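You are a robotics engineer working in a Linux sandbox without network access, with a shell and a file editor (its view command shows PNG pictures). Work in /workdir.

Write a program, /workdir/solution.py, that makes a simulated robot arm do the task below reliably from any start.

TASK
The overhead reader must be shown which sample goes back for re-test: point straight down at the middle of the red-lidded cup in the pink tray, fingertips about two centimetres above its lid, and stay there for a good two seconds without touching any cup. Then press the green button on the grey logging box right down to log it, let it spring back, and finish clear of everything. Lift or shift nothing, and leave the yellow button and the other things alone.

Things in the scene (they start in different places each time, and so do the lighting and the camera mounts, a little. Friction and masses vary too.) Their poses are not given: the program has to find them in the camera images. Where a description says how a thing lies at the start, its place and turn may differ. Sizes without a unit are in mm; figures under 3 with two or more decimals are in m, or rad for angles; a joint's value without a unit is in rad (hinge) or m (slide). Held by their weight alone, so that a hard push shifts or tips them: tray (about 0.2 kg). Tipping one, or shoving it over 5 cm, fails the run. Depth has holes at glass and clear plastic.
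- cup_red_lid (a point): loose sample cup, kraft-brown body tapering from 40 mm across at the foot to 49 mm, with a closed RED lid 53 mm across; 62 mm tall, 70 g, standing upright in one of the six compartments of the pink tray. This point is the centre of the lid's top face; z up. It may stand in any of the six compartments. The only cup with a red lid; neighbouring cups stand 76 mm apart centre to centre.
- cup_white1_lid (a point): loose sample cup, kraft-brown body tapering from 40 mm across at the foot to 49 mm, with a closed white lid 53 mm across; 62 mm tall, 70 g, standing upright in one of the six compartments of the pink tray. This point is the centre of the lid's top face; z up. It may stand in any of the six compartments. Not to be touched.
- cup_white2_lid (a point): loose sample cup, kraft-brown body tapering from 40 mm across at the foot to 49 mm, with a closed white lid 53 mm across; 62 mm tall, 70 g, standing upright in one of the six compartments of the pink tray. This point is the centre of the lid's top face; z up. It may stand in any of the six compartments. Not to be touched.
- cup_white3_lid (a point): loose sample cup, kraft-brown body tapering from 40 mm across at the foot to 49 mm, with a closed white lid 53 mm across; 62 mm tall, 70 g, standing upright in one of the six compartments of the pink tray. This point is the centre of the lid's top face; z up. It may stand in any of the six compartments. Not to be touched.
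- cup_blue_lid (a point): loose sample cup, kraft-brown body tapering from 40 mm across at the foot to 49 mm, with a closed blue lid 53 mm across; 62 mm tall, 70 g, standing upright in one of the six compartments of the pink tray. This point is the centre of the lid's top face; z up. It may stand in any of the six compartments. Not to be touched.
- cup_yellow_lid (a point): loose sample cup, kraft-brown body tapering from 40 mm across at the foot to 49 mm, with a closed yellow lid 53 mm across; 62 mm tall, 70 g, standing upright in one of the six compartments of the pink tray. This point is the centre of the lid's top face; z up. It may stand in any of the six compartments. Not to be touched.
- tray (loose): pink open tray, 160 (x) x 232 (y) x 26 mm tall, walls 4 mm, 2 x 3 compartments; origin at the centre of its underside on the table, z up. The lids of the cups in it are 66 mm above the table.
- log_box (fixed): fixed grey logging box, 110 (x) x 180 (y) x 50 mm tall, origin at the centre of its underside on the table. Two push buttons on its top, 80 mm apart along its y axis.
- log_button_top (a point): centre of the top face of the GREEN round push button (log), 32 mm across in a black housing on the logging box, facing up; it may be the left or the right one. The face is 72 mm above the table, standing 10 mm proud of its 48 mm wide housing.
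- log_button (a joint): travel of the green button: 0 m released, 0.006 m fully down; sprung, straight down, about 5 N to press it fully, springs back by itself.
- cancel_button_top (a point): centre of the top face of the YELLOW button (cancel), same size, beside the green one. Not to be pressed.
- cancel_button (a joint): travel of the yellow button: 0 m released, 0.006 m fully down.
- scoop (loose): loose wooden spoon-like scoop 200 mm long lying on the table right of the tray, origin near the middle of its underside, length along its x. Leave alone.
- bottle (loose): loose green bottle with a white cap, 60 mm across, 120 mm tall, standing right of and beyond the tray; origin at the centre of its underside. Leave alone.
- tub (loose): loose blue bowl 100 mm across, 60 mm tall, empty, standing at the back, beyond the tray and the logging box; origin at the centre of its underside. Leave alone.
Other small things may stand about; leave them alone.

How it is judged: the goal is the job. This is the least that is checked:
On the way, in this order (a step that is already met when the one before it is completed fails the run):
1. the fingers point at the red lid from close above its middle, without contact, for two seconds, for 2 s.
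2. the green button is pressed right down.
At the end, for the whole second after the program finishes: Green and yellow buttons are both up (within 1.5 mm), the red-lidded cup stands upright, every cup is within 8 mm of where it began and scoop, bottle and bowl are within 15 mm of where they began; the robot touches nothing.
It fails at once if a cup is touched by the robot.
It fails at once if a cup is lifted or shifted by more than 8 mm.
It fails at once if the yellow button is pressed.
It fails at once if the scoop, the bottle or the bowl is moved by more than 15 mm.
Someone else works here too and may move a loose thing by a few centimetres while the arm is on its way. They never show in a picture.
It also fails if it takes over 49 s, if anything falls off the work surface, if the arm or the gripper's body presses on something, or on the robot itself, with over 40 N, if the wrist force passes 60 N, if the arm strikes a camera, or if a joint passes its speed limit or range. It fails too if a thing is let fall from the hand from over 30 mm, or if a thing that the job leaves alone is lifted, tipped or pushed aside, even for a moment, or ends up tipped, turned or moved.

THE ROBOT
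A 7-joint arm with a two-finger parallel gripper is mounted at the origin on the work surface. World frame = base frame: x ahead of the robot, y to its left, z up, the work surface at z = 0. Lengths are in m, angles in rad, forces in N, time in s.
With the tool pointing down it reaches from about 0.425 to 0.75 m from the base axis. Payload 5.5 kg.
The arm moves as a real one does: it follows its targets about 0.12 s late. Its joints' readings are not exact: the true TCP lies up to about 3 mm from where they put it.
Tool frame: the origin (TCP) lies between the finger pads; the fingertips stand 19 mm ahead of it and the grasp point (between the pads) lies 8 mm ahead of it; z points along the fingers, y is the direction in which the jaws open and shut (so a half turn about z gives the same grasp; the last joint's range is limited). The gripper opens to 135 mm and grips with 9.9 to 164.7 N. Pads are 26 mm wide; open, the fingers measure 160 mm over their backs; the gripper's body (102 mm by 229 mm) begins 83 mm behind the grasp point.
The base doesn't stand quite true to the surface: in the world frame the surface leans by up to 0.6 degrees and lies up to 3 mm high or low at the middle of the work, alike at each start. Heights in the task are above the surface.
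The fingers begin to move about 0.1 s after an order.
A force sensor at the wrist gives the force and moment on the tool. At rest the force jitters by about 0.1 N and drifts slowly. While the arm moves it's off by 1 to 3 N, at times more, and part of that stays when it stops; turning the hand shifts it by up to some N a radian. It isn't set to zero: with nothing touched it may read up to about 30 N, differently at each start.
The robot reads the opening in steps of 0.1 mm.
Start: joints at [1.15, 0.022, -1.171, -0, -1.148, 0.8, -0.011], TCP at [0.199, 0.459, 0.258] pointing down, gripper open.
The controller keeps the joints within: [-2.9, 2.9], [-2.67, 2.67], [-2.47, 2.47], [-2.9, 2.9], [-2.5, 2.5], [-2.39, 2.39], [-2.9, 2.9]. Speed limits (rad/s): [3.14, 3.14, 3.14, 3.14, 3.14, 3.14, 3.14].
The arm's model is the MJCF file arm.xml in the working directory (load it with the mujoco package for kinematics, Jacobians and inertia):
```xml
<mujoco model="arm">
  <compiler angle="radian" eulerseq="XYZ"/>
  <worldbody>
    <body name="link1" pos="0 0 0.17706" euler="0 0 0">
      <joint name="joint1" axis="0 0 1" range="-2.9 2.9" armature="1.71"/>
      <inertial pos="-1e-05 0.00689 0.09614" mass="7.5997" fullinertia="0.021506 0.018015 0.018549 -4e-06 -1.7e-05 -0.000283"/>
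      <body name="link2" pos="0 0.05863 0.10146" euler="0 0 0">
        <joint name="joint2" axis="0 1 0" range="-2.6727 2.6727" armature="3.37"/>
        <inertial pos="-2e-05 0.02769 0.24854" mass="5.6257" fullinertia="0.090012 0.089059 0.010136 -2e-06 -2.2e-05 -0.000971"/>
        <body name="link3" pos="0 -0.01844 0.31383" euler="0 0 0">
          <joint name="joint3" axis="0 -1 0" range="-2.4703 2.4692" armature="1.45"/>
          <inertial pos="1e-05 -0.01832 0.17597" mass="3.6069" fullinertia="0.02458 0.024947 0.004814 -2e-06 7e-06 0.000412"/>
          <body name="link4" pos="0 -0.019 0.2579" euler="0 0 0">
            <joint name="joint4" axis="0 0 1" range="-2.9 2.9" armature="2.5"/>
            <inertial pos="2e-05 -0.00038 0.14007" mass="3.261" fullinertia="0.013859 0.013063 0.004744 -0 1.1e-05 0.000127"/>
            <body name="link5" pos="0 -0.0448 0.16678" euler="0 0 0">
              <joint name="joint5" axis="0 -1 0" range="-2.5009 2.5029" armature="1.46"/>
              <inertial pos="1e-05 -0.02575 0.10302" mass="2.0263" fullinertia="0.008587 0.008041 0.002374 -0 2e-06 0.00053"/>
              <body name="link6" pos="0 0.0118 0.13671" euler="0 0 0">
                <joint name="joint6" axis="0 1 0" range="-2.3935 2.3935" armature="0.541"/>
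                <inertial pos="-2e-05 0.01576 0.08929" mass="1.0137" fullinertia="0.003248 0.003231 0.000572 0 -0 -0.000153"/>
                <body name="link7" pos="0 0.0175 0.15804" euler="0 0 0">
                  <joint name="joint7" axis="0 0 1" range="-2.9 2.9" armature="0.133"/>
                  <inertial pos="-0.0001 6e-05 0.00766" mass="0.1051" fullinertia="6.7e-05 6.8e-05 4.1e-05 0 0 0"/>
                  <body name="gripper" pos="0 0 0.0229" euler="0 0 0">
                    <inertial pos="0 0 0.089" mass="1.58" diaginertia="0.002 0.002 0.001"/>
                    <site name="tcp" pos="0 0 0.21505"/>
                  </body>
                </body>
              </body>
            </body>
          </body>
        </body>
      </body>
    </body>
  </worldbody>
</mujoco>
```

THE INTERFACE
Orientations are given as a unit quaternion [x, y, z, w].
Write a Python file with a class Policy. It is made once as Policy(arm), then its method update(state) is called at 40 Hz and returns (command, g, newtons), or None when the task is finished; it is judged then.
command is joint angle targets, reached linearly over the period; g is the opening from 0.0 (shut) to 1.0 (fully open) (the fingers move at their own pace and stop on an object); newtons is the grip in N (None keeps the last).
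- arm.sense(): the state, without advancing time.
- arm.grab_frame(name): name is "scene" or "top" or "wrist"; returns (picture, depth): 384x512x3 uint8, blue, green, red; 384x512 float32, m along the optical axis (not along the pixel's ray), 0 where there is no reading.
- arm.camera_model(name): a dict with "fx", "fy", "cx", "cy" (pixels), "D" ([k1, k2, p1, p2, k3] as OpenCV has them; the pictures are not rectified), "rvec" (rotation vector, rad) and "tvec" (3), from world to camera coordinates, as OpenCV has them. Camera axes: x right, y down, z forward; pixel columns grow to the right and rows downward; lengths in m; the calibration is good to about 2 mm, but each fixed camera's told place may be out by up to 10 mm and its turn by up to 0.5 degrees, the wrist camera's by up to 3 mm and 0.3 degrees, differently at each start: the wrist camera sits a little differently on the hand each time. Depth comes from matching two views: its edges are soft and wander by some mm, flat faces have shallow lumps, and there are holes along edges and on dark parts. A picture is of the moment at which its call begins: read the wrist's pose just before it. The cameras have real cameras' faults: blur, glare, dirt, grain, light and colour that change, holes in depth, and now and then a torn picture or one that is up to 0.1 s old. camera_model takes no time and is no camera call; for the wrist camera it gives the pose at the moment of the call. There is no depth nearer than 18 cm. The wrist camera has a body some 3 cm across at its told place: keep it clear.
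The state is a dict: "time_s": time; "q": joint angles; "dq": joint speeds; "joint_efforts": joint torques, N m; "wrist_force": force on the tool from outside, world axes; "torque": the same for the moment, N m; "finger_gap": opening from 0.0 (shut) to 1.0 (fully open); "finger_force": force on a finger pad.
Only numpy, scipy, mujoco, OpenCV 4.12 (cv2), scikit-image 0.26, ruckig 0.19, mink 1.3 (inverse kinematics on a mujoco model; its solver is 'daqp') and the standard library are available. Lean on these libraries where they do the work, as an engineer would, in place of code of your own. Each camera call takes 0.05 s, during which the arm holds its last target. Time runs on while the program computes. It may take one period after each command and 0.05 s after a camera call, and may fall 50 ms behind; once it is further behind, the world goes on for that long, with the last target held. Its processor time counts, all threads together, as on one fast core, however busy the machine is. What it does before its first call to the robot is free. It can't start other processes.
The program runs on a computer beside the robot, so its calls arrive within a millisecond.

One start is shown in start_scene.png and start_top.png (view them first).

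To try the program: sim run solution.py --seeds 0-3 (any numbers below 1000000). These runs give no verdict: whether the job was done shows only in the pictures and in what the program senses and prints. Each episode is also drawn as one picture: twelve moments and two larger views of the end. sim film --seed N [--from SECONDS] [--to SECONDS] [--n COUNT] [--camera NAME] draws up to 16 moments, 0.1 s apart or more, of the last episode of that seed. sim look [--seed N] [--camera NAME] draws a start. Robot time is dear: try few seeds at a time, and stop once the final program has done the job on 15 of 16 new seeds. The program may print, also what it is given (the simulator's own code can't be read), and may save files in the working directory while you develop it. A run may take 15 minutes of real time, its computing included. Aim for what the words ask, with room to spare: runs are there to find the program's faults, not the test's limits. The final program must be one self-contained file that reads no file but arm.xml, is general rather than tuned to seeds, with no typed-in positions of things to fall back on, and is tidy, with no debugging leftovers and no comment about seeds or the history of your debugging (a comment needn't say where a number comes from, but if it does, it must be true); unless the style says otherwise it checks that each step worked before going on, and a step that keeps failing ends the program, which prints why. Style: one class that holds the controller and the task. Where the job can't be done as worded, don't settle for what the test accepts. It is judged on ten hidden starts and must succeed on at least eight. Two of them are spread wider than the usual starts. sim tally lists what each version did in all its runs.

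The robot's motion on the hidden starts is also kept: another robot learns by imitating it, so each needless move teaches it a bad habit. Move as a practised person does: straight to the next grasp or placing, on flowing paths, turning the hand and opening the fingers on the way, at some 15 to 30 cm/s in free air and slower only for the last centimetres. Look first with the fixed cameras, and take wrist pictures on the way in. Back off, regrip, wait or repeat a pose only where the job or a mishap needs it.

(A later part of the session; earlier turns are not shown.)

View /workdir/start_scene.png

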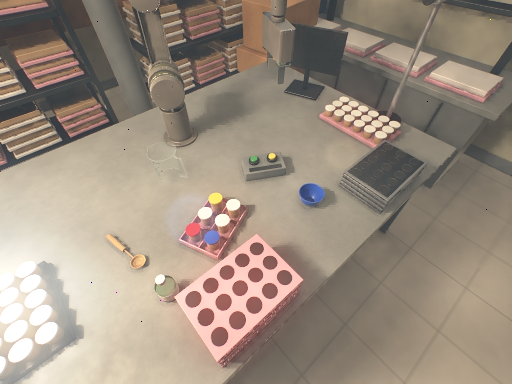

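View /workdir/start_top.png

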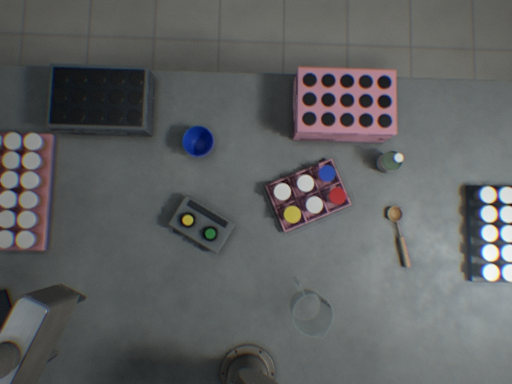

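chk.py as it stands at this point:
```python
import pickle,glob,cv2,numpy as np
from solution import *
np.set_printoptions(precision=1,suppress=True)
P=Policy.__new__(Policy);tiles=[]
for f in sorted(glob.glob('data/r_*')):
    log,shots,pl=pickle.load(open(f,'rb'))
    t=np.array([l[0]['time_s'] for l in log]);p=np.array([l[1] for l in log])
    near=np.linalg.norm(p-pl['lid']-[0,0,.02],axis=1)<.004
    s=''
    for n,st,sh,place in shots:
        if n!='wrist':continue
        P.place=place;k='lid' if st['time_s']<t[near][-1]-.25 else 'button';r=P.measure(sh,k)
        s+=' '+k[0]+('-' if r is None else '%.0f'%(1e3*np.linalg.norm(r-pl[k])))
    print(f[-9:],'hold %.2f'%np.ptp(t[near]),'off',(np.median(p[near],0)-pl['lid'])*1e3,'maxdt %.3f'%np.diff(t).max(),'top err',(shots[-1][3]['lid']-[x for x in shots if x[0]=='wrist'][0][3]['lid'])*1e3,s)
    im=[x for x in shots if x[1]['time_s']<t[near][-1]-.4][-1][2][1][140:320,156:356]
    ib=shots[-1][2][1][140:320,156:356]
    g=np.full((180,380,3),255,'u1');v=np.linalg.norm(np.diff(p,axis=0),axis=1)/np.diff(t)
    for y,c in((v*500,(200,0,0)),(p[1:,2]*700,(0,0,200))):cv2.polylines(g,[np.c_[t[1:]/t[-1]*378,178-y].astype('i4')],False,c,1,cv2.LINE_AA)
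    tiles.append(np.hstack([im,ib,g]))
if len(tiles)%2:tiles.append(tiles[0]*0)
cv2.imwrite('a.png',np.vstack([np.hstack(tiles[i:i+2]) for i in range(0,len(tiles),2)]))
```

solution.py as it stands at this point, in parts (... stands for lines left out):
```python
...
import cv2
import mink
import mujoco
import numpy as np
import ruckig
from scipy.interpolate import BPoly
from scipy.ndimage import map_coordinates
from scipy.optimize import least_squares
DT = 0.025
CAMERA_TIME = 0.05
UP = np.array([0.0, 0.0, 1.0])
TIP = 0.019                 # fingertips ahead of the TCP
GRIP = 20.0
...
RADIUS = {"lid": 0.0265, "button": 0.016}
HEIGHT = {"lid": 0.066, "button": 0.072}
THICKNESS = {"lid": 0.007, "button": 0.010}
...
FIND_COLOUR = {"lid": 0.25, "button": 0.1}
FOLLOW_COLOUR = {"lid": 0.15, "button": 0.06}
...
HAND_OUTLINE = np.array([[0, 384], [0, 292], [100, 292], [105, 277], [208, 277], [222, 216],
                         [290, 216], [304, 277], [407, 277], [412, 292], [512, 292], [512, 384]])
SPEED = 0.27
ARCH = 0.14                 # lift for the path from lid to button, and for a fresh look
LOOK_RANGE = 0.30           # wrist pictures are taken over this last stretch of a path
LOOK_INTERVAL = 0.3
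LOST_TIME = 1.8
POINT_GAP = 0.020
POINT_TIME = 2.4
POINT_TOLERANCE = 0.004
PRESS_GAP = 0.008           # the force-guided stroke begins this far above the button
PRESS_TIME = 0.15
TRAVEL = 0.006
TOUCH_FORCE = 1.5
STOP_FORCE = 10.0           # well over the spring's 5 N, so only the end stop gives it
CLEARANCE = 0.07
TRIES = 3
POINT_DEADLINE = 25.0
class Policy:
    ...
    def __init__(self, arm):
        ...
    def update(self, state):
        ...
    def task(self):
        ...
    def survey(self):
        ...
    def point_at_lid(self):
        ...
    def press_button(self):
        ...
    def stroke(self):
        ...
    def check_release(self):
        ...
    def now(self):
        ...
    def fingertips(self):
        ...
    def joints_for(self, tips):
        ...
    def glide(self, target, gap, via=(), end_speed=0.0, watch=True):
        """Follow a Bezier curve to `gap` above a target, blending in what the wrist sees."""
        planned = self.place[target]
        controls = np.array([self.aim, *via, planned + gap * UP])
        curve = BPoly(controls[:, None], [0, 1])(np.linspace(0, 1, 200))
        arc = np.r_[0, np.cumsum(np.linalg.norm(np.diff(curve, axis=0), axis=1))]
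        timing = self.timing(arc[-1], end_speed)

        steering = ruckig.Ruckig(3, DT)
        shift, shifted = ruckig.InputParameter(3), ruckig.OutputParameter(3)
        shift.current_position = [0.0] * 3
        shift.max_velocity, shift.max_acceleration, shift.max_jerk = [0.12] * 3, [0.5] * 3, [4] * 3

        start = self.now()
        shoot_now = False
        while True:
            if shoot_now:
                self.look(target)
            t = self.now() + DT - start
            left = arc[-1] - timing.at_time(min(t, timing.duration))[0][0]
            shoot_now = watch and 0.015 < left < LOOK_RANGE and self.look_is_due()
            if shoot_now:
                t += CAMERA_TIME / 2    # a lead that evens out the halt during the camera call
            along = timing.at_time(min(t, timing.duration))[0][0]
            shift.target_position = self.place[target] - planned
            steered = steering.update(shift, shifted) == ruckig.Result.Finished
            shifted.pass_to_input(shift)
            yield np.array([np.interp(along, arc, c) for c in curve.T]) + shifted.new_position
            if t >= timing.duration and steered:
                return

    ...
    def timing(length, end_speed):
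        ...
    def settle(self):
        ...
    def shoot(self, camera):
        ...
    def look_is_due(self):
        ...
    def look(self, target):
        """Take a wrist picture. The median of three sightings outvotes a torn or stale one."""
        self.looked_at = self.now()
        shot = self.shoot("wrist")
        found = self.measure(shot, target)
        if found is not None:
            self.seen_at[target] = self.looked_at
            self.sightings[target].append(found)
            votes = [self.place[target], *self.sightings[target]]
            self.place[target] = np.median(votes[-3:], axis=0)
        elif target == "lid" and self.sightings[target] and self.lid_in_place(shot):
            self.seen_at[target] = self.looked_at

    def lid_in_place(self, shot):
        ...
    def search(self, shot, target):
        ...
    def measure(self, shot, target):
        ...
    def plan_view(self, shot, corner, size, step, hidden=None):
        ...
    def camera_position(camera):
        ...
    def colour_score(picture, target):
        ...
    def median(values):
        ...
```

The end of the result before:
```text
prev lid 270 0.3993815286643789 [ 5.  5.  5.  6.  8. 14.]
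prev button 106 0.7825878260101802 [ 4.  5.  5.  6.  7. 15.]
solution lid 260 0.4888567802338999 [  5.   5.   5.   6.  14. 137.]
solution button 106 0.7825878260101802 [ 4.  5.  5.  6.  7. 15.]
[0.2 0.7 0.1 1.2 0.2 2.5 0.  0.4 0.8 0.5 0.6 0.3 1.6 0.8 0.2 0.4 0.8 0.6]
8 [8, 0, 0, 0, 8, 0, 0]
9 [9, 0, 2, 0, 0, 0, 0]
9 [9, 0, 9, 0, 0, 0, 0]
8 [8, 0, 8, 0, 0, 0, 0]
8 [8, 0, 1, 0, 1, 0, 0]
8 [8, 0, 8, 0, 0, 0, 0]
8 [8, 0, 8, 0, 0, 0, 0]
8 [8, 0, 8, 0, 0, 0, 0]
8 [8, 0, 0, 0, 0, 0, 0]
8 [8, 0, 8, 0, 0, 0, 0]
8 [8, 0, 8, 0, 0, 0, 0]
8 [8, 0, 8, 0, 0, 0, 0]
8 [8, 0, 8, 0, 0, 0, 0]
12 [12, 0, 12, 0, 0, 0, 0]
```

```bash
cd /workdir; sed -i '/the pink tray is reddish/d' solution.py; python3 - <<'E'
import pickle,glob,numpy as np,solution as M
L=[pickle.load(open(f,'rb')) for f in sorted(glob.glob('old/r_*'))]
P=M.Policy.__new__(M.Policy);e={'lid':[],'button':[]}
for log,shots,pl in L:
    P.place=pl
    for k in e:
        r=np.array([x for x in(P.measure(s[2],k) for s in shots if s[0]=='wrist') if x is not None])
        e[k]+=list(np.linalg.norm(r-np.median(r,0),axis=1)*1e3)
for k in e:print(k,len(e[k]),np.median(e[k]),np.sort(e[k])[-6:].round())
assert max(e['lid'])<20
E
[ $? = 0 ] && cat solution.py logtail.py > dev.py && sim run dev.py --seeds 102 && python3 chk.py
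```

```text
lid 271 0.3997539002517817 [ 5.  5.  5.  6.  8. 14.]
button 106 0.7825878260101802 [ 4.  5.  5.  6.  7. 15.]
seed 102: ran (12.7 s)
  peaks (forces smoothed over 0.04 s; joint_speed as a share of its limit): {'wrist_N': 15.69, 'joint_speed': 0.24}
  printed:
    Pointed at the red lid at [ 0.4762 -0.2236  0.061 ].
    Pressed the green button to its stop, 3.4 mm below its face and 5.8 mm after first touch.
    The green button is up again and the hand is clear.
    data/r_1799216528473167244.pkl
seed 102 drawn, picture: /workdir/pics/film_27_102.png
1 run
67244.pkl hold 2.85 off [ 0.1  0.1 20. ] maxdt 0.075 top err [-3.8 -3.6 -5. ]  l3 l2 l0 l1 l- l- l- l- l- l- l- l- l- b- b0 b0 b1 b- b2
```

```bash
cd /workdir; sed -n 1,190p solution.py; sim run solution.py --seeds 200-207
```

```text
"""Point at the red-lidded cup, then press the green button of the logging box.

A fixed camera finds both targets and the wrist camera refines them on the way in.
The shut fingers serve as the pointer; the wrist force tells when the button is down.
"""
import cv2
import mink
import mujoco
import numpy as np
import ruckig
from scipy.interpolate import BPoly
from scipy.ndimage import map_coordinates
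from scipy.optimize import least_squares

DT = 0.025
CAMERA_TIME = 0.05
UP = np.array([0.0, 0.0, 1.0])
TIP = 0.019                 # fingertips ahead of the TCP
GRIP = 20.0

# Both targets are level coloured discs.
RADIUS = {"lid": 0.0265, "button": 0.016}
HEIGHT = {"lid": 0.066, "button": 0.072}
THICKNESS = {"lid": 0.007, "button": 0.010}
# The least colour score for finding a target, and for following it through glare.
FIND_COLOUR = {"lid": 0.25, "button": 0.1}
FOLLOW_COLOUR = {"lid": 0.15, "button": 0.06}
# The part of a wrist picture that the shut hand hides, with a margin, in pixels.
HAND_OUTLINE = np.array([[0, 384], [0, 292], [100, 292], [105, 277], [208, 277], [222, 216],
                         [290, 216], [304, 277], [407, 277], [412, 292], [512, 292], [512, 384]])

SPEED = 0.27
ARCH = 0.14                 # lift for the path from lid to button, and for a fresh look
LOOK_RANGE = 0.30           # wrist pictures are taken over this last stretch of a path
LOOK_INTERVAL = 0.3
LOST_TIME = 1.8
POINT_GAP = 0.020
POINT_TIME = 2.4
POINT_TOLERANCE = 0.004
PRESS_GAP = 0.008           # the force-guided stroke begins this far above the button
PRESS_TIME = 0.15
TRAVEL = 0.006
TOUCH_FORCE = 1.5
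STOP_FORCE = 10.0           # well over the spring's 5 N, so only the end stop gives it
CLEARANCE = 0.07
TRIES = 3
POINT_DEADLINE = 25.0


class Policy:
    """Each step of the task is a generator of fingertip positions, one per period."""

    def __init__(self, arm):
        self.arm = arm
        model = mujoco.MjModel.from_xml_path("arm.xml")
        self.ordered = mink.Configuration(model)
        self.measured = mink.Configuration(model)
        self.limits = [mink.ConfigurationLimit(model)]
        self.tool_task = mink.FrameTask("tcp", "site", position_cost=1.0, orientation_cost=0.5)
        self.posture_task = mink.PostureTask(model, cost=3e-3)
        cv2.setNumThreads(1)

        self.state = arm.sense()
        self.ordered.update(self.state["q"])
        self.posture_task.set_target(self.state["q"])
        self.aim = self.fingertips()
        self.place = {}
        self.sightings = {target: [] for target in RADIUS}
        self.seen_at = dict.fromkeys(RADIUS, -np.inf)
        self.looked_at = -np.inf
        self.steps = self.task()

    def update(self, state):
        self.state = state
        try:
            self.aim = next(self.steps)
        except StopIteration:
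            return None
        except RuntimeError as reason:
            print(f"Gave up: {reason}")
            return None
        return self.joints_for(self.aim), 0.0, GRIP

    # ---- Task ----

    def task(self):
        yield from self.survey()
        yield from self.point_at_lid()
        yield from self.press_button()
        yield from self.check_release()

    def survey(self):
        """Find both targets with the fixed cameras."""
        for camera in ("top", "scene") * TRIES:
            shot = self.shoot(camera)
            for target in RADIUS.keys() - self.place.keys():
                found = self.search(shot, target)
                if found is not None:
                    self.place[target] = found
            missing = RADIUS.keys() - self.place.keys()
            if not missing:
                return
            yield self.aim
        raise RuntimeError(f"the fixed cameras show no {' and no '.join(sorted(missing))}")

    def point_at_lid(self):
        """Hover over the lid, watching it; if it is moved, follow it and count afresh."""
        overhead = np.r_[self.place["lid"][:2], self.aim[2]]
        yield from self.glide("lid", POINT_GAP, via=[overhead, overhead])
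        since = self.now()
        confirmed_from_above = False
        while self.now() < POINT_DEADLINE:
            if self.look_is_due():
                self.look("lid")
            miss = np.linalg.norm(self.place["lid"] + POINT_GAP * UP - self.aim)
            last_seen = self.seen_at["lid"]
            if self.now() - last_seen > LOST_TIME and not confirmed_from_above:
                print("Lost sight of the red lid; looking from higher up.")
                yield from self.glide("lid", ARCH)
                yield from self.glide("lid", POINT_GAP)
                confirmed_from_above = self.seen_at["lid"] > last_seen
                since = self.now()
            elif miss > POINT_TOLERANCE:
                print(f"The red lid is {1000 * miss:.0f} mm off; following it.")
                yield from self.glide("lid", POINT_GAP, via=[self.aim + miss / 2 * UP])
                since = self.now()
            elif np.linalg.norm(self.fingertips() - self.aim) > POINT_TOLERANCE:
                since = self.now()
            elif self.now() - since >= POINT_TIME:
                print(f"Pointed at the red lid at {self.place['lid'].round(4)}.")
                return
            yield self.aim
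        raise RuntimeError("could not keep the red lid in view under the fingers")

    def press_button(self):
        """Press the button to its end stop and rise clear of it."""
        via = [self.aim + ARCH * UP, self.place["button"] + ARCH * UP]
        for _ in range(TRIES):
            yield from self.glide("button", PRESS_GAP, via=via, end_speed=0.02)
            via = []
            if self.sightings["button"]:
                fault = yield from self.stroke()
            else:
                fault = "the wrist camera does not show the green button"
            if fault is None:
                yield from self.glide("button", CLEARANCE, watch=False)
                yield from self.settle()
                return
            print(f"Press failed: {fault}.")
            yield from self.glide("button", ARCH, watch=False)
        raise RuntimeError(fault)

    def stroke(self):
        """Push down until the end stop is felt. Returns what went wrong, or None."""
        face = self.place["button"][2]
        free = []
        touched_at = None
        force = 0.0
        while force < STOP_FORCE:
            height = self.fingertips()[2]
            if self.aim[2] < face - 0.014:
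                return "no end stop was felt"
            if len(free) < 5:
                free.append(self.state["wrist_force"][2])
            if force < TOUCH_FORCE:
                touched_at = height
            speed = np.interp(self.aim[2] - face, [-0.003, 0.002], [0.007, 0.02])
            yield self.aim - speed * DT * UP
            force = self.state["wrist_force"][2] - np.median(free)
        for _ in range(round(PRESS_TIME / DT)):
            yield self.aim
        felt, seen = np.array([touched_at, face]) - self.fingertips()[2]
        if felt < TRAVEL / 2 and abs(seen - TRAVEL) > 0.0025:
            return "the fingers met something that did not give"
        print(f"Pressed the green button to its stop, {1000 * seen:.1f} mm below its face "
              f"and {1000 * felt:.1f} mm after first touch.")
        return None

    def check_release(self):
        """See that the button's face is back at its former height."""
        for _ in range(TRIES):
            found = self.measure(self.shoot("wrist"), "button")
            if found is not None and found[2] > self.place["button"][2] - TRAVEL / 2:
                print("The green button is up again and the hand is clear.")
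                return
            yield self.aim
        raise RuntimeError("the green button was not seen to spring back")

    # ---- Motion ----

seed 200: ran (13.25 s)
  peaks (forces smoothed over 0.04 s; joint_speed as a share of its limit): {'wrist_N': 14.0, 'joint_speed': 0.22}
  printed:
    Pointed at the red lid at [ 0.6097 -0.2498  0.0626].
    Pressed the green button to its stop, 4.2 mm below its face and 6.5 mm after first touch.
    The green button is up again and the hand is clear.
seed 201: ran (11.85 s)
  peaks (forces smoothed over 0.04 s; joint_speed as a share of its limit): {'wrist_N': 16.47, 'joint_speed': 0.2}
  printed:
    Pointed at the red lid at [0.5715 0.0027 0.064 ].
    Pressed the green button to its stop, 5.2 mm below its face and 5.4 mm after first touch.
    The green button is up again and the hand is clear.
seed 202: ran (11.75 s)
  peaks (forces smoothed over 0.04 s; joint_speed as a share of its limit): {'wrist_N': 15.45, 'joint_speed': 0.2}
  printed:
    Pointed at the red lid at [ 0.5755 -0.0694  0.0629].
    Pressed the green button to its stop, 3.7 mm below its face and 6.5 mm after first touch.
    The green button is up again and the hand is clear.
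seed 203: ran (15.77 s)
  peaks (forces smoothed over 0.04 s; joint_speed as a share of its limit): {'wrist_N': 15.83, 'joint_speed': 0.29}
  printed:
    Pointed at the red lid at [ 0.4006 -0.1859  0.0608].
    Press failed: the wrist camera does not show the green button.
    Pressed the green button to its stop, 2.6 mm below its face and 6.4 mm after first touch.
    The green button is up again and the hand is clear.
seed 204: ran (12.45 s)
  peaks (forces smoothed over 0.04 s; joint_speed as a share of its limit): {'wrist_N': 13.68, 'joint_speed': 0.29}
  printed:
    Pointed at the red lid at [ 0.3835 -0.1976  0.0621].
    Pressed the green button to its stop, 4.4 mm below its face and 6.3 mm after first touch.
    The green button is up again and the hand is clear.
seed 205: ran (12.87 s)
  peaks (forces smoothed over 0.04 s; joint_speed as a share of its limit): {'wrist_N': 17.02, 'joint_speed': 0.21}
  printed:
    Pointed at the red lid at [ 0.5541 -0.1453  0.0653].
    Pressed the green button to its stop, 6.9 mm below its face and 6.2 mm after first touch.
    The green button is up again and the hand is clear.
seed 206: ran (12.3 s)
  peaks (forces smoothed over 0.04 s; joint_speed as a share of its limit): {'wrist_N': 15.57, 'joint_speed': 0.23}
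  printed:
    Pointed at the red lid at [ 0.5013 -0.2018  0.0625].
    Pressed the green button to its stop, 4.3 mm below its face and 6.1 mm after first touch.
    The green button is up again and the hand is clear.
seed 207: ran (13.47 s)
  peaks (forces smoothed over 0.04 s; joint_speed as a share of its limit): {'wrist_N': 16.13, 'joint_speed': 0.23}
  printed:
    Pointed at the red lid at [ 0.5401 -0.2514  0.0634].
    Pressed the green button to its stop, 5.1 mm below its face and 6.4 mm after first touch.
    The green button is up again and the hand is clear.
seed 200 drawn, picture: /workdir/pics/film_35_200.png
seed 201 drawn, picture: /workdir/pics/film_35_201.png
seed 202 drawn, picture: /workdir/pics/film_35_202.png
seed 203 drawn, picture: /workdir/pics/film_35_203.png
seed 204 drawn, picture: /workdir/pics/film_35_204.png
seed 205 drawn, picture: /workdir/pics/film_35_205.png
seed 206 drawn, picture: /workdir/pics/film_35_206.png
seed 207 drawn, picture: /workdir/pics/film_35_207.png
8 run
```

```bash
cd /workdir; sim film --seed 203 --from 7.2 --to 10.2 --n 12 --camera wrist; cp "$(ls -t pics/* | head -1)" b.png
```

View /workdir/b.png

View /workdir/pics/film_35_203.png

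```text
picture: /workdir/pics/part_0_203.png
```

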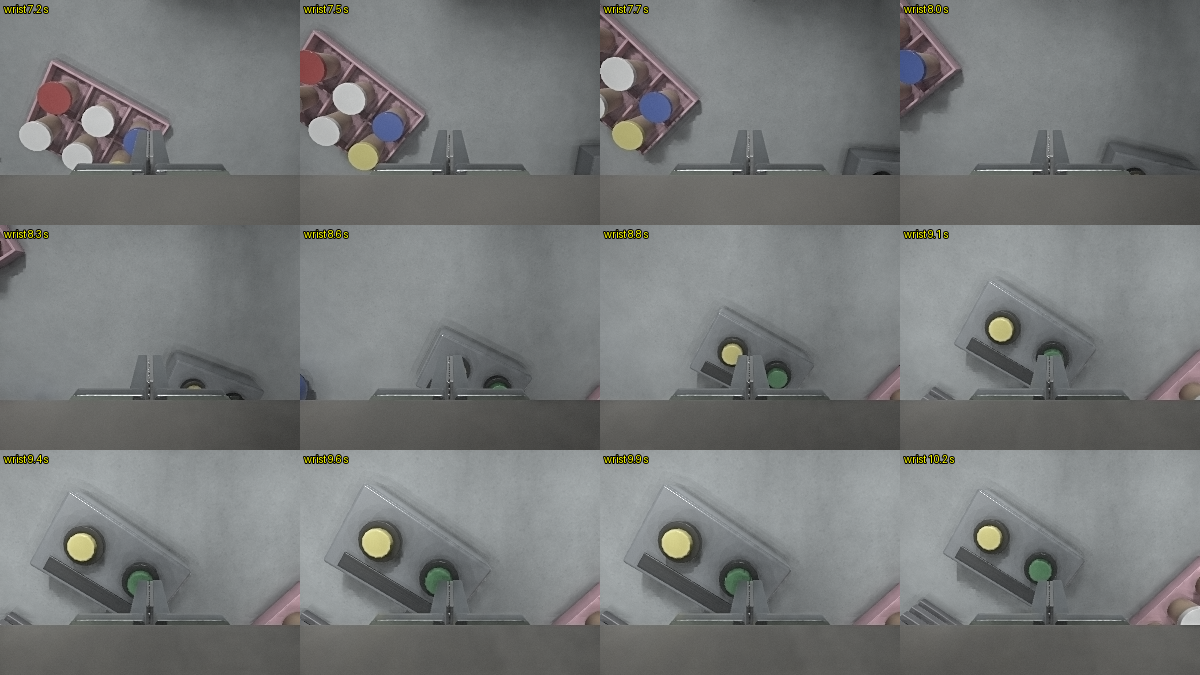

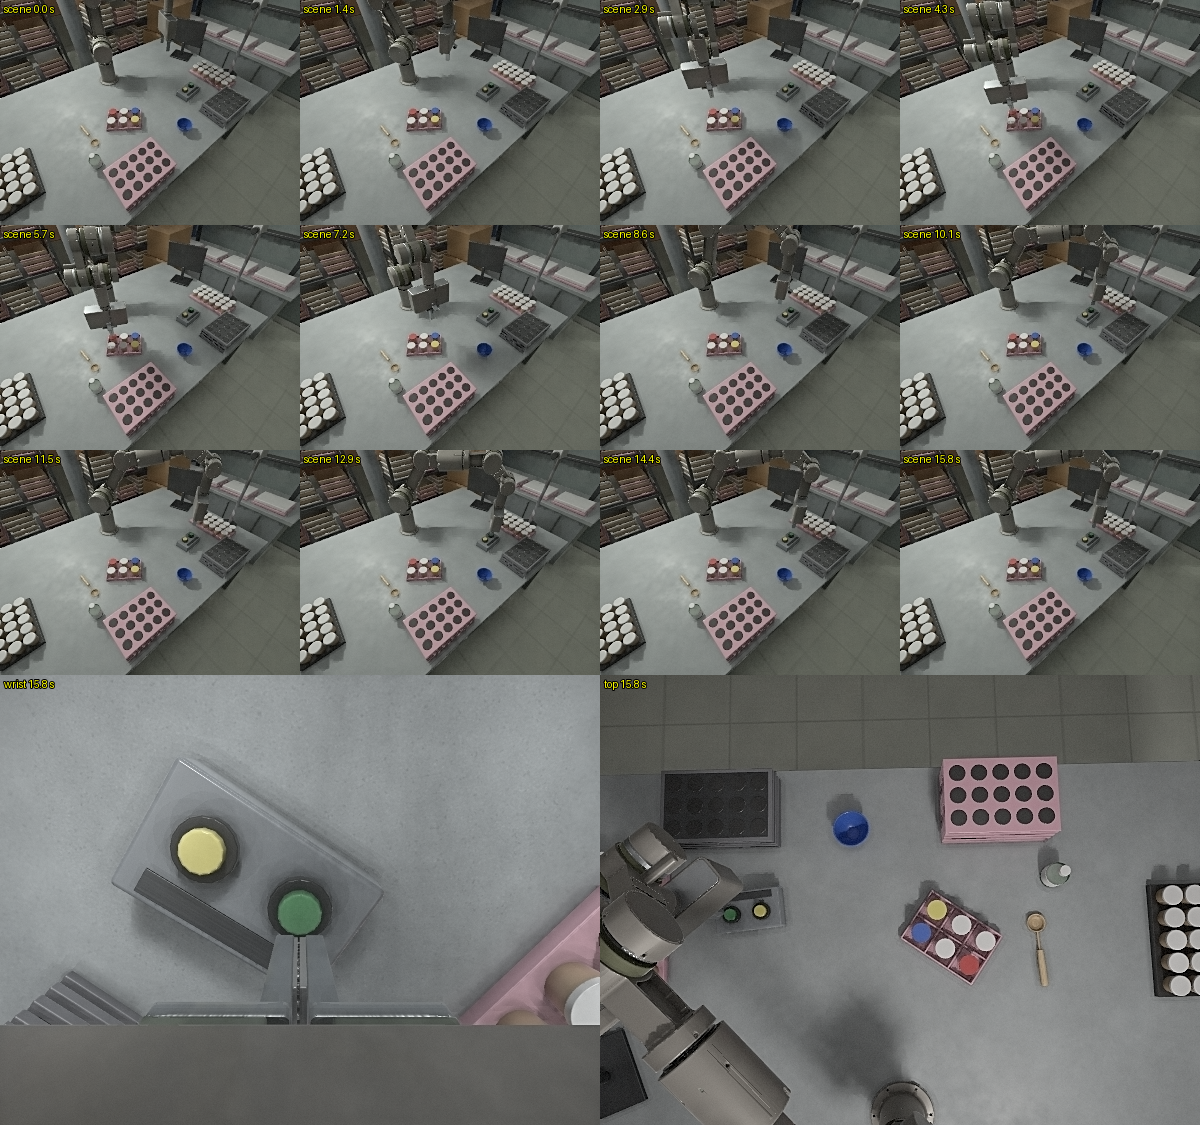

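```bash
cd /workdir; python3 - <<'E'
s=open('solution.py').read()
def rep(a,b):
    global s
    assert s.count(a)==1,a
    s=s.replace(a,b)
rep('''        via = [self.aim + ARCH * UP, self.place["button"] + ARCH * UP]
''','''        # Coming down from a little beyond the button keeps it from hiding behind the hand.
        overhead = self.place["button"] + ARCH * UP
        overhead[:2] *= 1 + 0.015 / np.hypot(*overhead[:2])
        via = [self.aim + ARCH * UP, overhead, overhead]
''')
rep('''            votes = [self.place[target], *self.sightings[target]]
            self.place[target] = np.median(votes[-3:], axis=0)''','''            self.place[target] = np.median(self.sightings[target][-3:], axis=0)''')
rep("0.015 < left","0.01 < left")
rep("POINT_GAP = 0.020","POINT_GAP = 0.021")
open('solution.py','w').write(s)
E
mv data/r_* old; cat solution.py logtail.py > dev.py; sim run dev.py --seeds 203; sim run dev.py --seeds 1; python3 chk.py
```

View /workdir/a.png

```text
seed 203: ran (13.2 s)
  peaks (forces smoothed over 0.04 s; joint_speed as a share of its limit): {'wrist_N': 15.97, 'joint_speed': 0.29}
  printed:
    Pointed at the red lid at [ 0.4007 -0.1858  0.0608].
    Pressed the green button to its stop, 2.7 mm below its face and 6.4 mm after first touch.
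    The green button is up again and the hand is clear.
    data/r_1799217475221251921.pkl
seed 203 drawn, picture: /workdir/pics/film_36_203.png
1 run
seed 1: ran (12.02 s)
  peaks (forces smoothed over 0.04 s; joint_speed as a share of its limit): {'wrist_N': 16.51, 'joint_speed': 0.18}
  printed:
    Pointed at the red lid at [0.6407 0.0493 0.0653].
    Pressed the green button to its stop, 5.5 mm below its face and 6.6 mm after first touch.
    The green button is up again and the hand is clear.
    data/r_1799217491919807605.pkl
seed 1 drawn, picture: /workdir/pics/film_37_1.png
1 run
51921.pkl hold 2.78 off [-0.2  0.1 21.2] maxdt 0.075 top err [  8.7 -13.8  -5.2]  l3 l2 l2 l0 l0 l0 l0 l0 l0 l0 l0 l0 l0 l0 b- b2 b1 b0 b0 b0
07605.pkl hold 2.80 off [ 0.5  0.6 21.2] maxdt 0.075 top err [ 12.7 -14.7  -0.7]  l4 l2 l1 l1 l1 l0 l0 l0 l0 l0 l0 l0 l0 l0 b- b3 b1 b0 b1 b1
```

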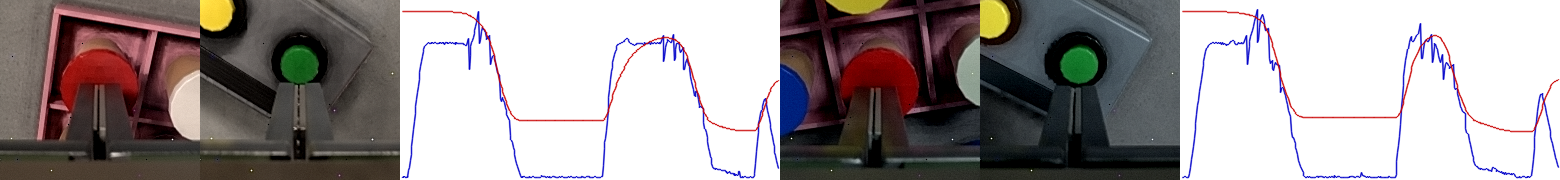

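```bash
cd /workdir; sed -i 's/^SPEED = 0.27/SPEED = 0.25/' solution.py; sim run solution.py --seeds 300-307 | grep -v drawn
```

```text
seed 300: ran (12.4 s)
  peaks (forces smoothed over 0.04 s; joint_speed as a share of its limit): {'wrist_N': 14.7, 'joint_speed': 0.21}
  printed:
    Pointed at the red lid at [ 0.5139 -0.1078  0.0632].
    Pressed the green button to its stop, 4.3 mm below its face and 6.6 mm after first touch.
    The green button is up again and the hand is clear.
seed 301: ran (13.82 s)
  peaks (forces smoothed over 0.04 s; joint_speed as a share of its limit): {'wrist_N': 14.94, 'joint_speed': 0.2}
  printed:
    Pointed at the red lid at [ 0.5848 -0.1874  0.063 ].
    Pressed the green button to its stop, 4.3 mm below its face and 5.7 mm after first touch.
    The green button is up again and the hand is clear.
seed 302: ran (13.05 s)
  peaks (forces smoothed over 0.04 s; joint_speed as a share of its limit): {'wrist_N': 14.81, 'joint_speed': 0.23}
  printed:
    Pointed at the red lid at [ 0.4571 -0.0972  0.0644].
    Pressed the green button to its stop, 5.8 mm below its face and 6.4 mm after first touch.
    The green button is up again and the hand is clear.
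seed 303: ran (12.2 s)
  peaks (forces smoothed over 0.04 s; joint_speed as a share of its limit): {'wrist_N': 14.56, 'joint_speed': 0.24}
  printed:
    Pointed at the red lid at [ 0.433  -0.032   0.0631].
    Pressed the green button to its stop, 4.0 mm below its face and 6.2 mm after first touch.
    The green button is up again and the hand is clear.
seed 304: ran (12.25 s)
  peaks (forces smoothed over 0.04 s; joint_speed as a share of its limit): {'wrist_N': 14.5, 'joint_speed': 0.19}
  printed:
    Pointed at the red lid at [ 0.5554 -0.0261  0.0628].
    Pressed the green button to its stop, 3.5 mm below its face and 6.4 mm after first touch.
    The green button is up again and the hand is clear.
seed 305: ran (12.87 s)
  peaks (forces smoothed over 0.04 s; joint_speed as a share of its limit): {'wrist_N': 15.97, 'joint_speed': 0.24}
  printed:
    Pointed at the red lid at [ 0.4335 -0.1782  0.0632].
    Pressed the green button to its stop, 5.3 mm below its face and 6.6 mm after first touch.
    The green button is up again and the hand is clear.
seed 306: ran (13.72 s)
  peaks (forces smoothed over 0.04 s; joint_speed as a share of its limit): {'wrist_N': 15.8, 'joint_speed': 0.19}
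  printed:
    Pointed at the red lid at [ 0.6303 -0.1698  0.0639].
    Pressed the green button to its stop, 5.2 mm below its face and 6.0 mm after first touch.
    The green button is up again and the hand is clear.
seed 307: ran (13.55 s)
  peaks (forces smoothed over 0.04 s; joint_speed as a share of its limit): {'wrist_N': 14.62, 'joint_speed': 0.19}
  printed:
    Pointed at the red lid at [ 0.5986 -0.1112  0.0635].
    Pressed the green button to its stop, 4.6 mm below its face and 6.3 mm after first touch.
    The green button is up again and the hand is clear.
8 run
```

```bash
cd /workdir; sim run solution.py --seeds 308-315 | grep -v drawn; for s in $(seq 300 315); do sim film --seed $s --from 4.5 --to 6.0 --n 2 --camera wrist >/dev/null; done
python3 - <<'E'
import cv2,glob,numpy as np
A=[];B=[]
for s in range(300,316):
    p=cv2.imread(glob.glob(f'pics/part_*_{s}.png')[0]);f=cv2.imread(glob.glob(f'pics/film_*_{s}.png')[0])
    h=p.shape[0];A.append(cv2.resize(p[:,:h*8//3],(480,180),interpolation=cv2.INTER_AREA))
    B.append(np.hstack([f[40:200,50:240],f[490:650,950:1140],cv2.resize(f[800:1000,220:380],(100,160))]))
for n,T in(('a',A),('b',B)):cv2.imwrite(n+'.png',np.vstack([np.hstack(T[i:i+4]) for i in range(0,16,4)]))
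E
sim tally
```

View /workdir/a.png

View /workdir/b.png

```text
seed 308: ran (12.7 s)
  peaks (forces smoothed over 0.04 s; joint_speed as a share of its limit): {'wrist_N': 16.87, 'joint_speed': 0.2}
  printed:
    Pointed at the red lid at [ 0.5463 -0.1135  0.0644].
    Pressed the green button to its stop, 5.6 mm below its face and 6.1 mm after first touch.
    The green button is up again and the hand is clear.
seed 309: ran (13.0 s)
  peaks (forces smoothed over 0.04 s; joint_speed as a share of its limit): {'wrist_N': 16.33, 'joint_speed': 0.2}
  printed:
    Pointed at the red lid at [ 0.5307 -0.1149  0.0636].
    Pressed the green button to its stop, 4.9 mm below its face and 6.3 mm after first touch.
    The green button is up again and the hand is clear.
seed 310: ran (12.05 s)
  peaks (forces smoothed over 0.04 s; joint_speed as a share of its limit): {'wrist_N': 16.06, 'joint_speed': 0.23}
  printed:
    Pointed at the red lid at [0.4061 0.1167 0.0648].
    Pressed the green button to its stop, 5.5 mm below its face and 6.2 mm after first touch.
    The green button is up again and the hand is clear.
seed 311: ran (11.37 s)
  peaks (forces smoothed over 0.04 s; joint_speed as a share of its limit): {'wrist_N': 16.56, 'joint_speed': 0.19}
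  printed:
    Pointed at the red lid at [0.599  0.0748 0.0631].
    Pressed the green button to its stop, 3.3 mm below its face and 5.8 mm after first touch.
    The green button is up again and the hand is clear.
seed 312: ran (13.7 s)
  peaks (forces smoothed over 0.04 s; joint_speed as a share of its limit): {'wrist_N': 15.02, 'joint_speed': 0.23}
  printed:
    Pointed at the red lid at [ 0.4607 -0.2197  0.0638].
    Pressed the green button to its stop, 5.6 mm below its face and 6.0 mm after first touch.
    The green button is up again and the hand is clear.
seed 313: ran (14.05 s)
  peaks (forces smoothed over 0.04 s; joint_speed as a share of its limit): {'wrist_N': 15.9, 'joint_speed': 0.25}
  printed:
    Pointed at the red lid at [ 0.3976 -0.2814  0.0653].
    Pressed the green button to its stop, 8.0 mm below its face and 5.9 mm after first touch.
    The green button is up again and the hand is clear.
seed 314: ran (13.42 s)
  peaks (forces smoothed over 0.04 s; joint_speed as a share of its limit): {'wrist_N': 15.88, 'joint_speed': 0.19}
  printed:
    Pointed at the red lid at [ 0.55   -0.1178  0.0658].
    Pressed the green button to its stop, 6.8 mm below its face and 5.9 mm after first touch.
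    The green button is up again and the hand is clear.
seed 315: ran (12.55 s)
  peaks (forces smoothed over 0.04 s; joint_speed as a share of its limit): {'wrist_N': 14.36, 'joint_speed': 0.25}
  printed:
    Pointed at the red lid at [ 0.4332 -0.0514  0.0645].
    Pressed the green button to its stop, 6.1 mm below its face and 6.2 mm after first touch.
    The green button is up again and the hand is clear.
8 run
version 1, probe.py: 8 runs, on seeds 0-7; peak wrist force 0 N, highest fall 0 mm, largest shift of a thing to be left alone 0 mm
version 2, dev.py: 4 runs, on seeds 0-3; peak wrist force 15 N, highest fall 0 mm, largest shift of a thing to be left alone 0 mm
version 3, dev.py: 6 runs, on seeds 4-9; peak wrist force 17 N, highest fall 0 mm, largest shift of a thing to be left alone 0 mm
version 4, early.py: 1 runs, on seeds 10; peak wrist force 14 N, highest fall 0 mm, largest shift of a thing to be left alone 0 mm
version 5, late.py: 2 runs, on seeds 11-12; peak wrist force 16 N, highest fall 0 mm, largest shift of a thing to be left alone 0 mm
version 6, late2.py: 1 runs, on seeds 13; peak wrist force 15 N, highest fall 0 mm, largest shift of a thing to be left alone 0 mm
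version 7, dev.py: 4 runs, on seeds 100-103; peak wrist force 17 N, highest fall 0 mm, largest shift of a thing to be left alone 0 mm
version 8, dev.py: 1 runs, on seeds 102; peak wrist force 16 N, highest fall 0 mm, largest shift of a thing to be left alone 0 mm
version 9, solution.py: 8 runs, on seeds 200-207; peak wrist force 17 N, highest fall 0 mm, largest shift of a thing to be left alone 0 mm
version 10, dev.py: 2 runs, on seeds 1,203; peak wrist force 16 N, highest fall 0 mm, largest shift of a thing to be left alone 0 mm
version 11, solution.py as it stands: 16 runs, on seeds 300-315; peak wrist force 17 N, highest fall 0 mm, largest shift of a thing to be left alone 0 mm
```

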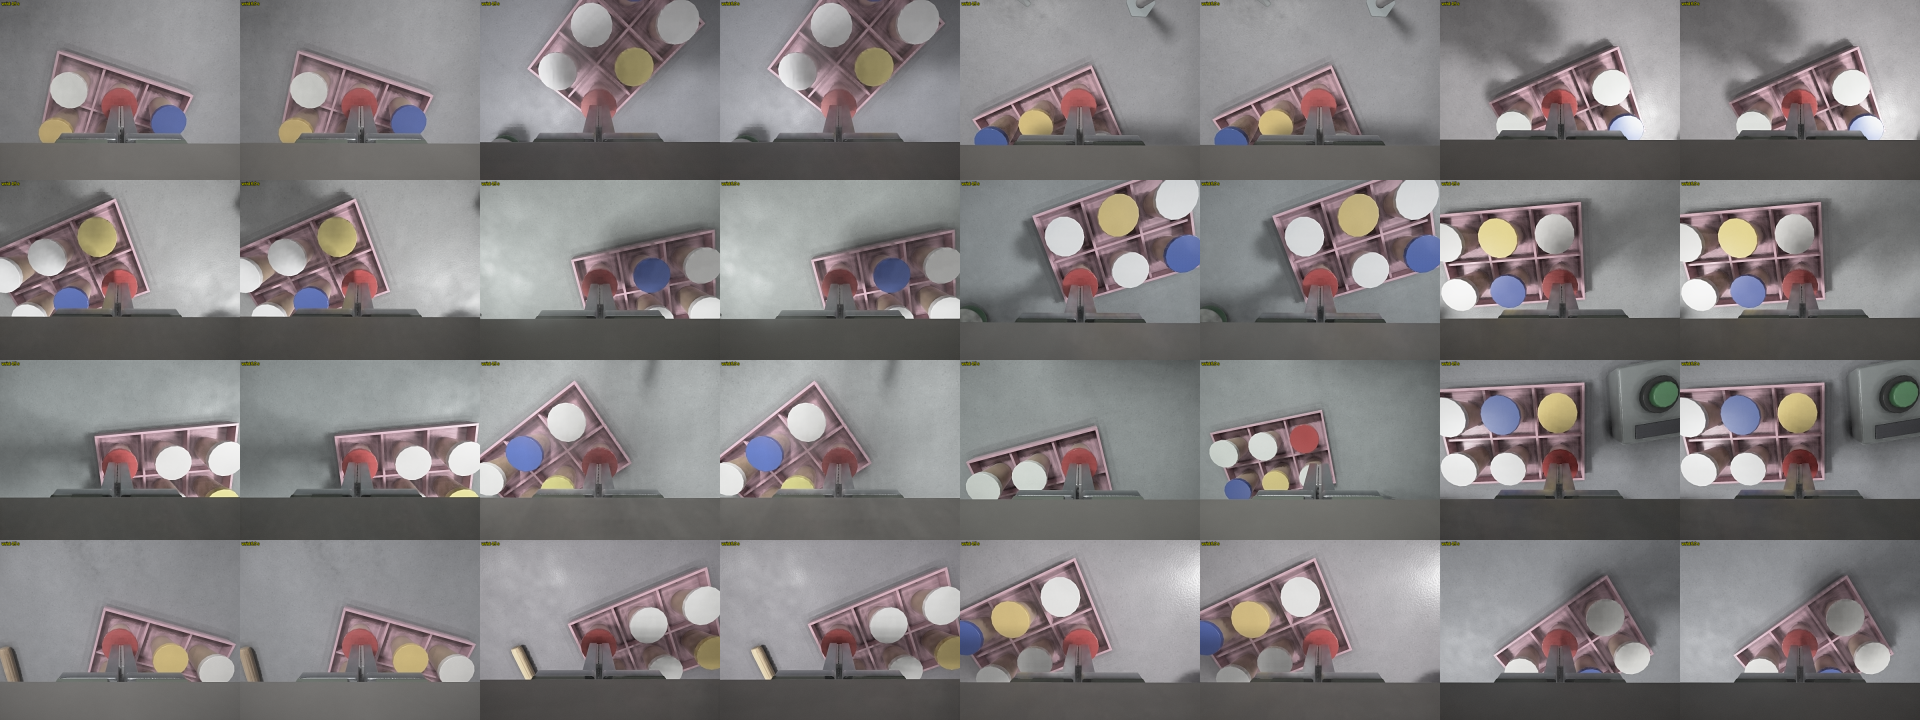

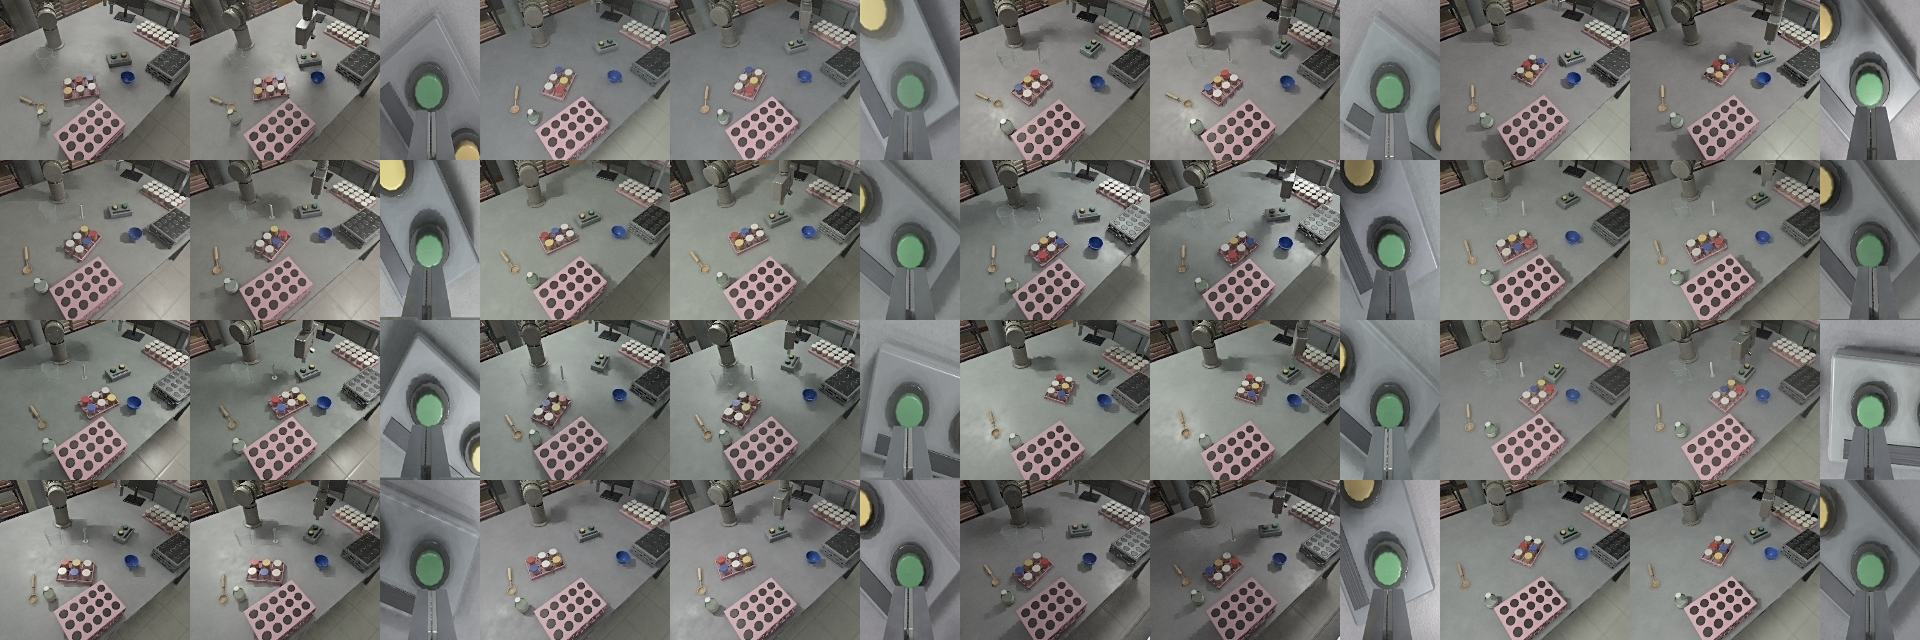

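```bash
cd /workdir; rm -rf data old __pycache__ a.png b.png probe.py v.py v2.py v3.py v4.py off.py chk.py dev.py early.py late.py late2.py logtail.py prev.py; ls; grep -niE "seed|debug|pickle" solution.py; wc -l solution.py
```

```text
arm.xml
pics
solution.py
start_scene.png
start_top.png
419 solution.py
```

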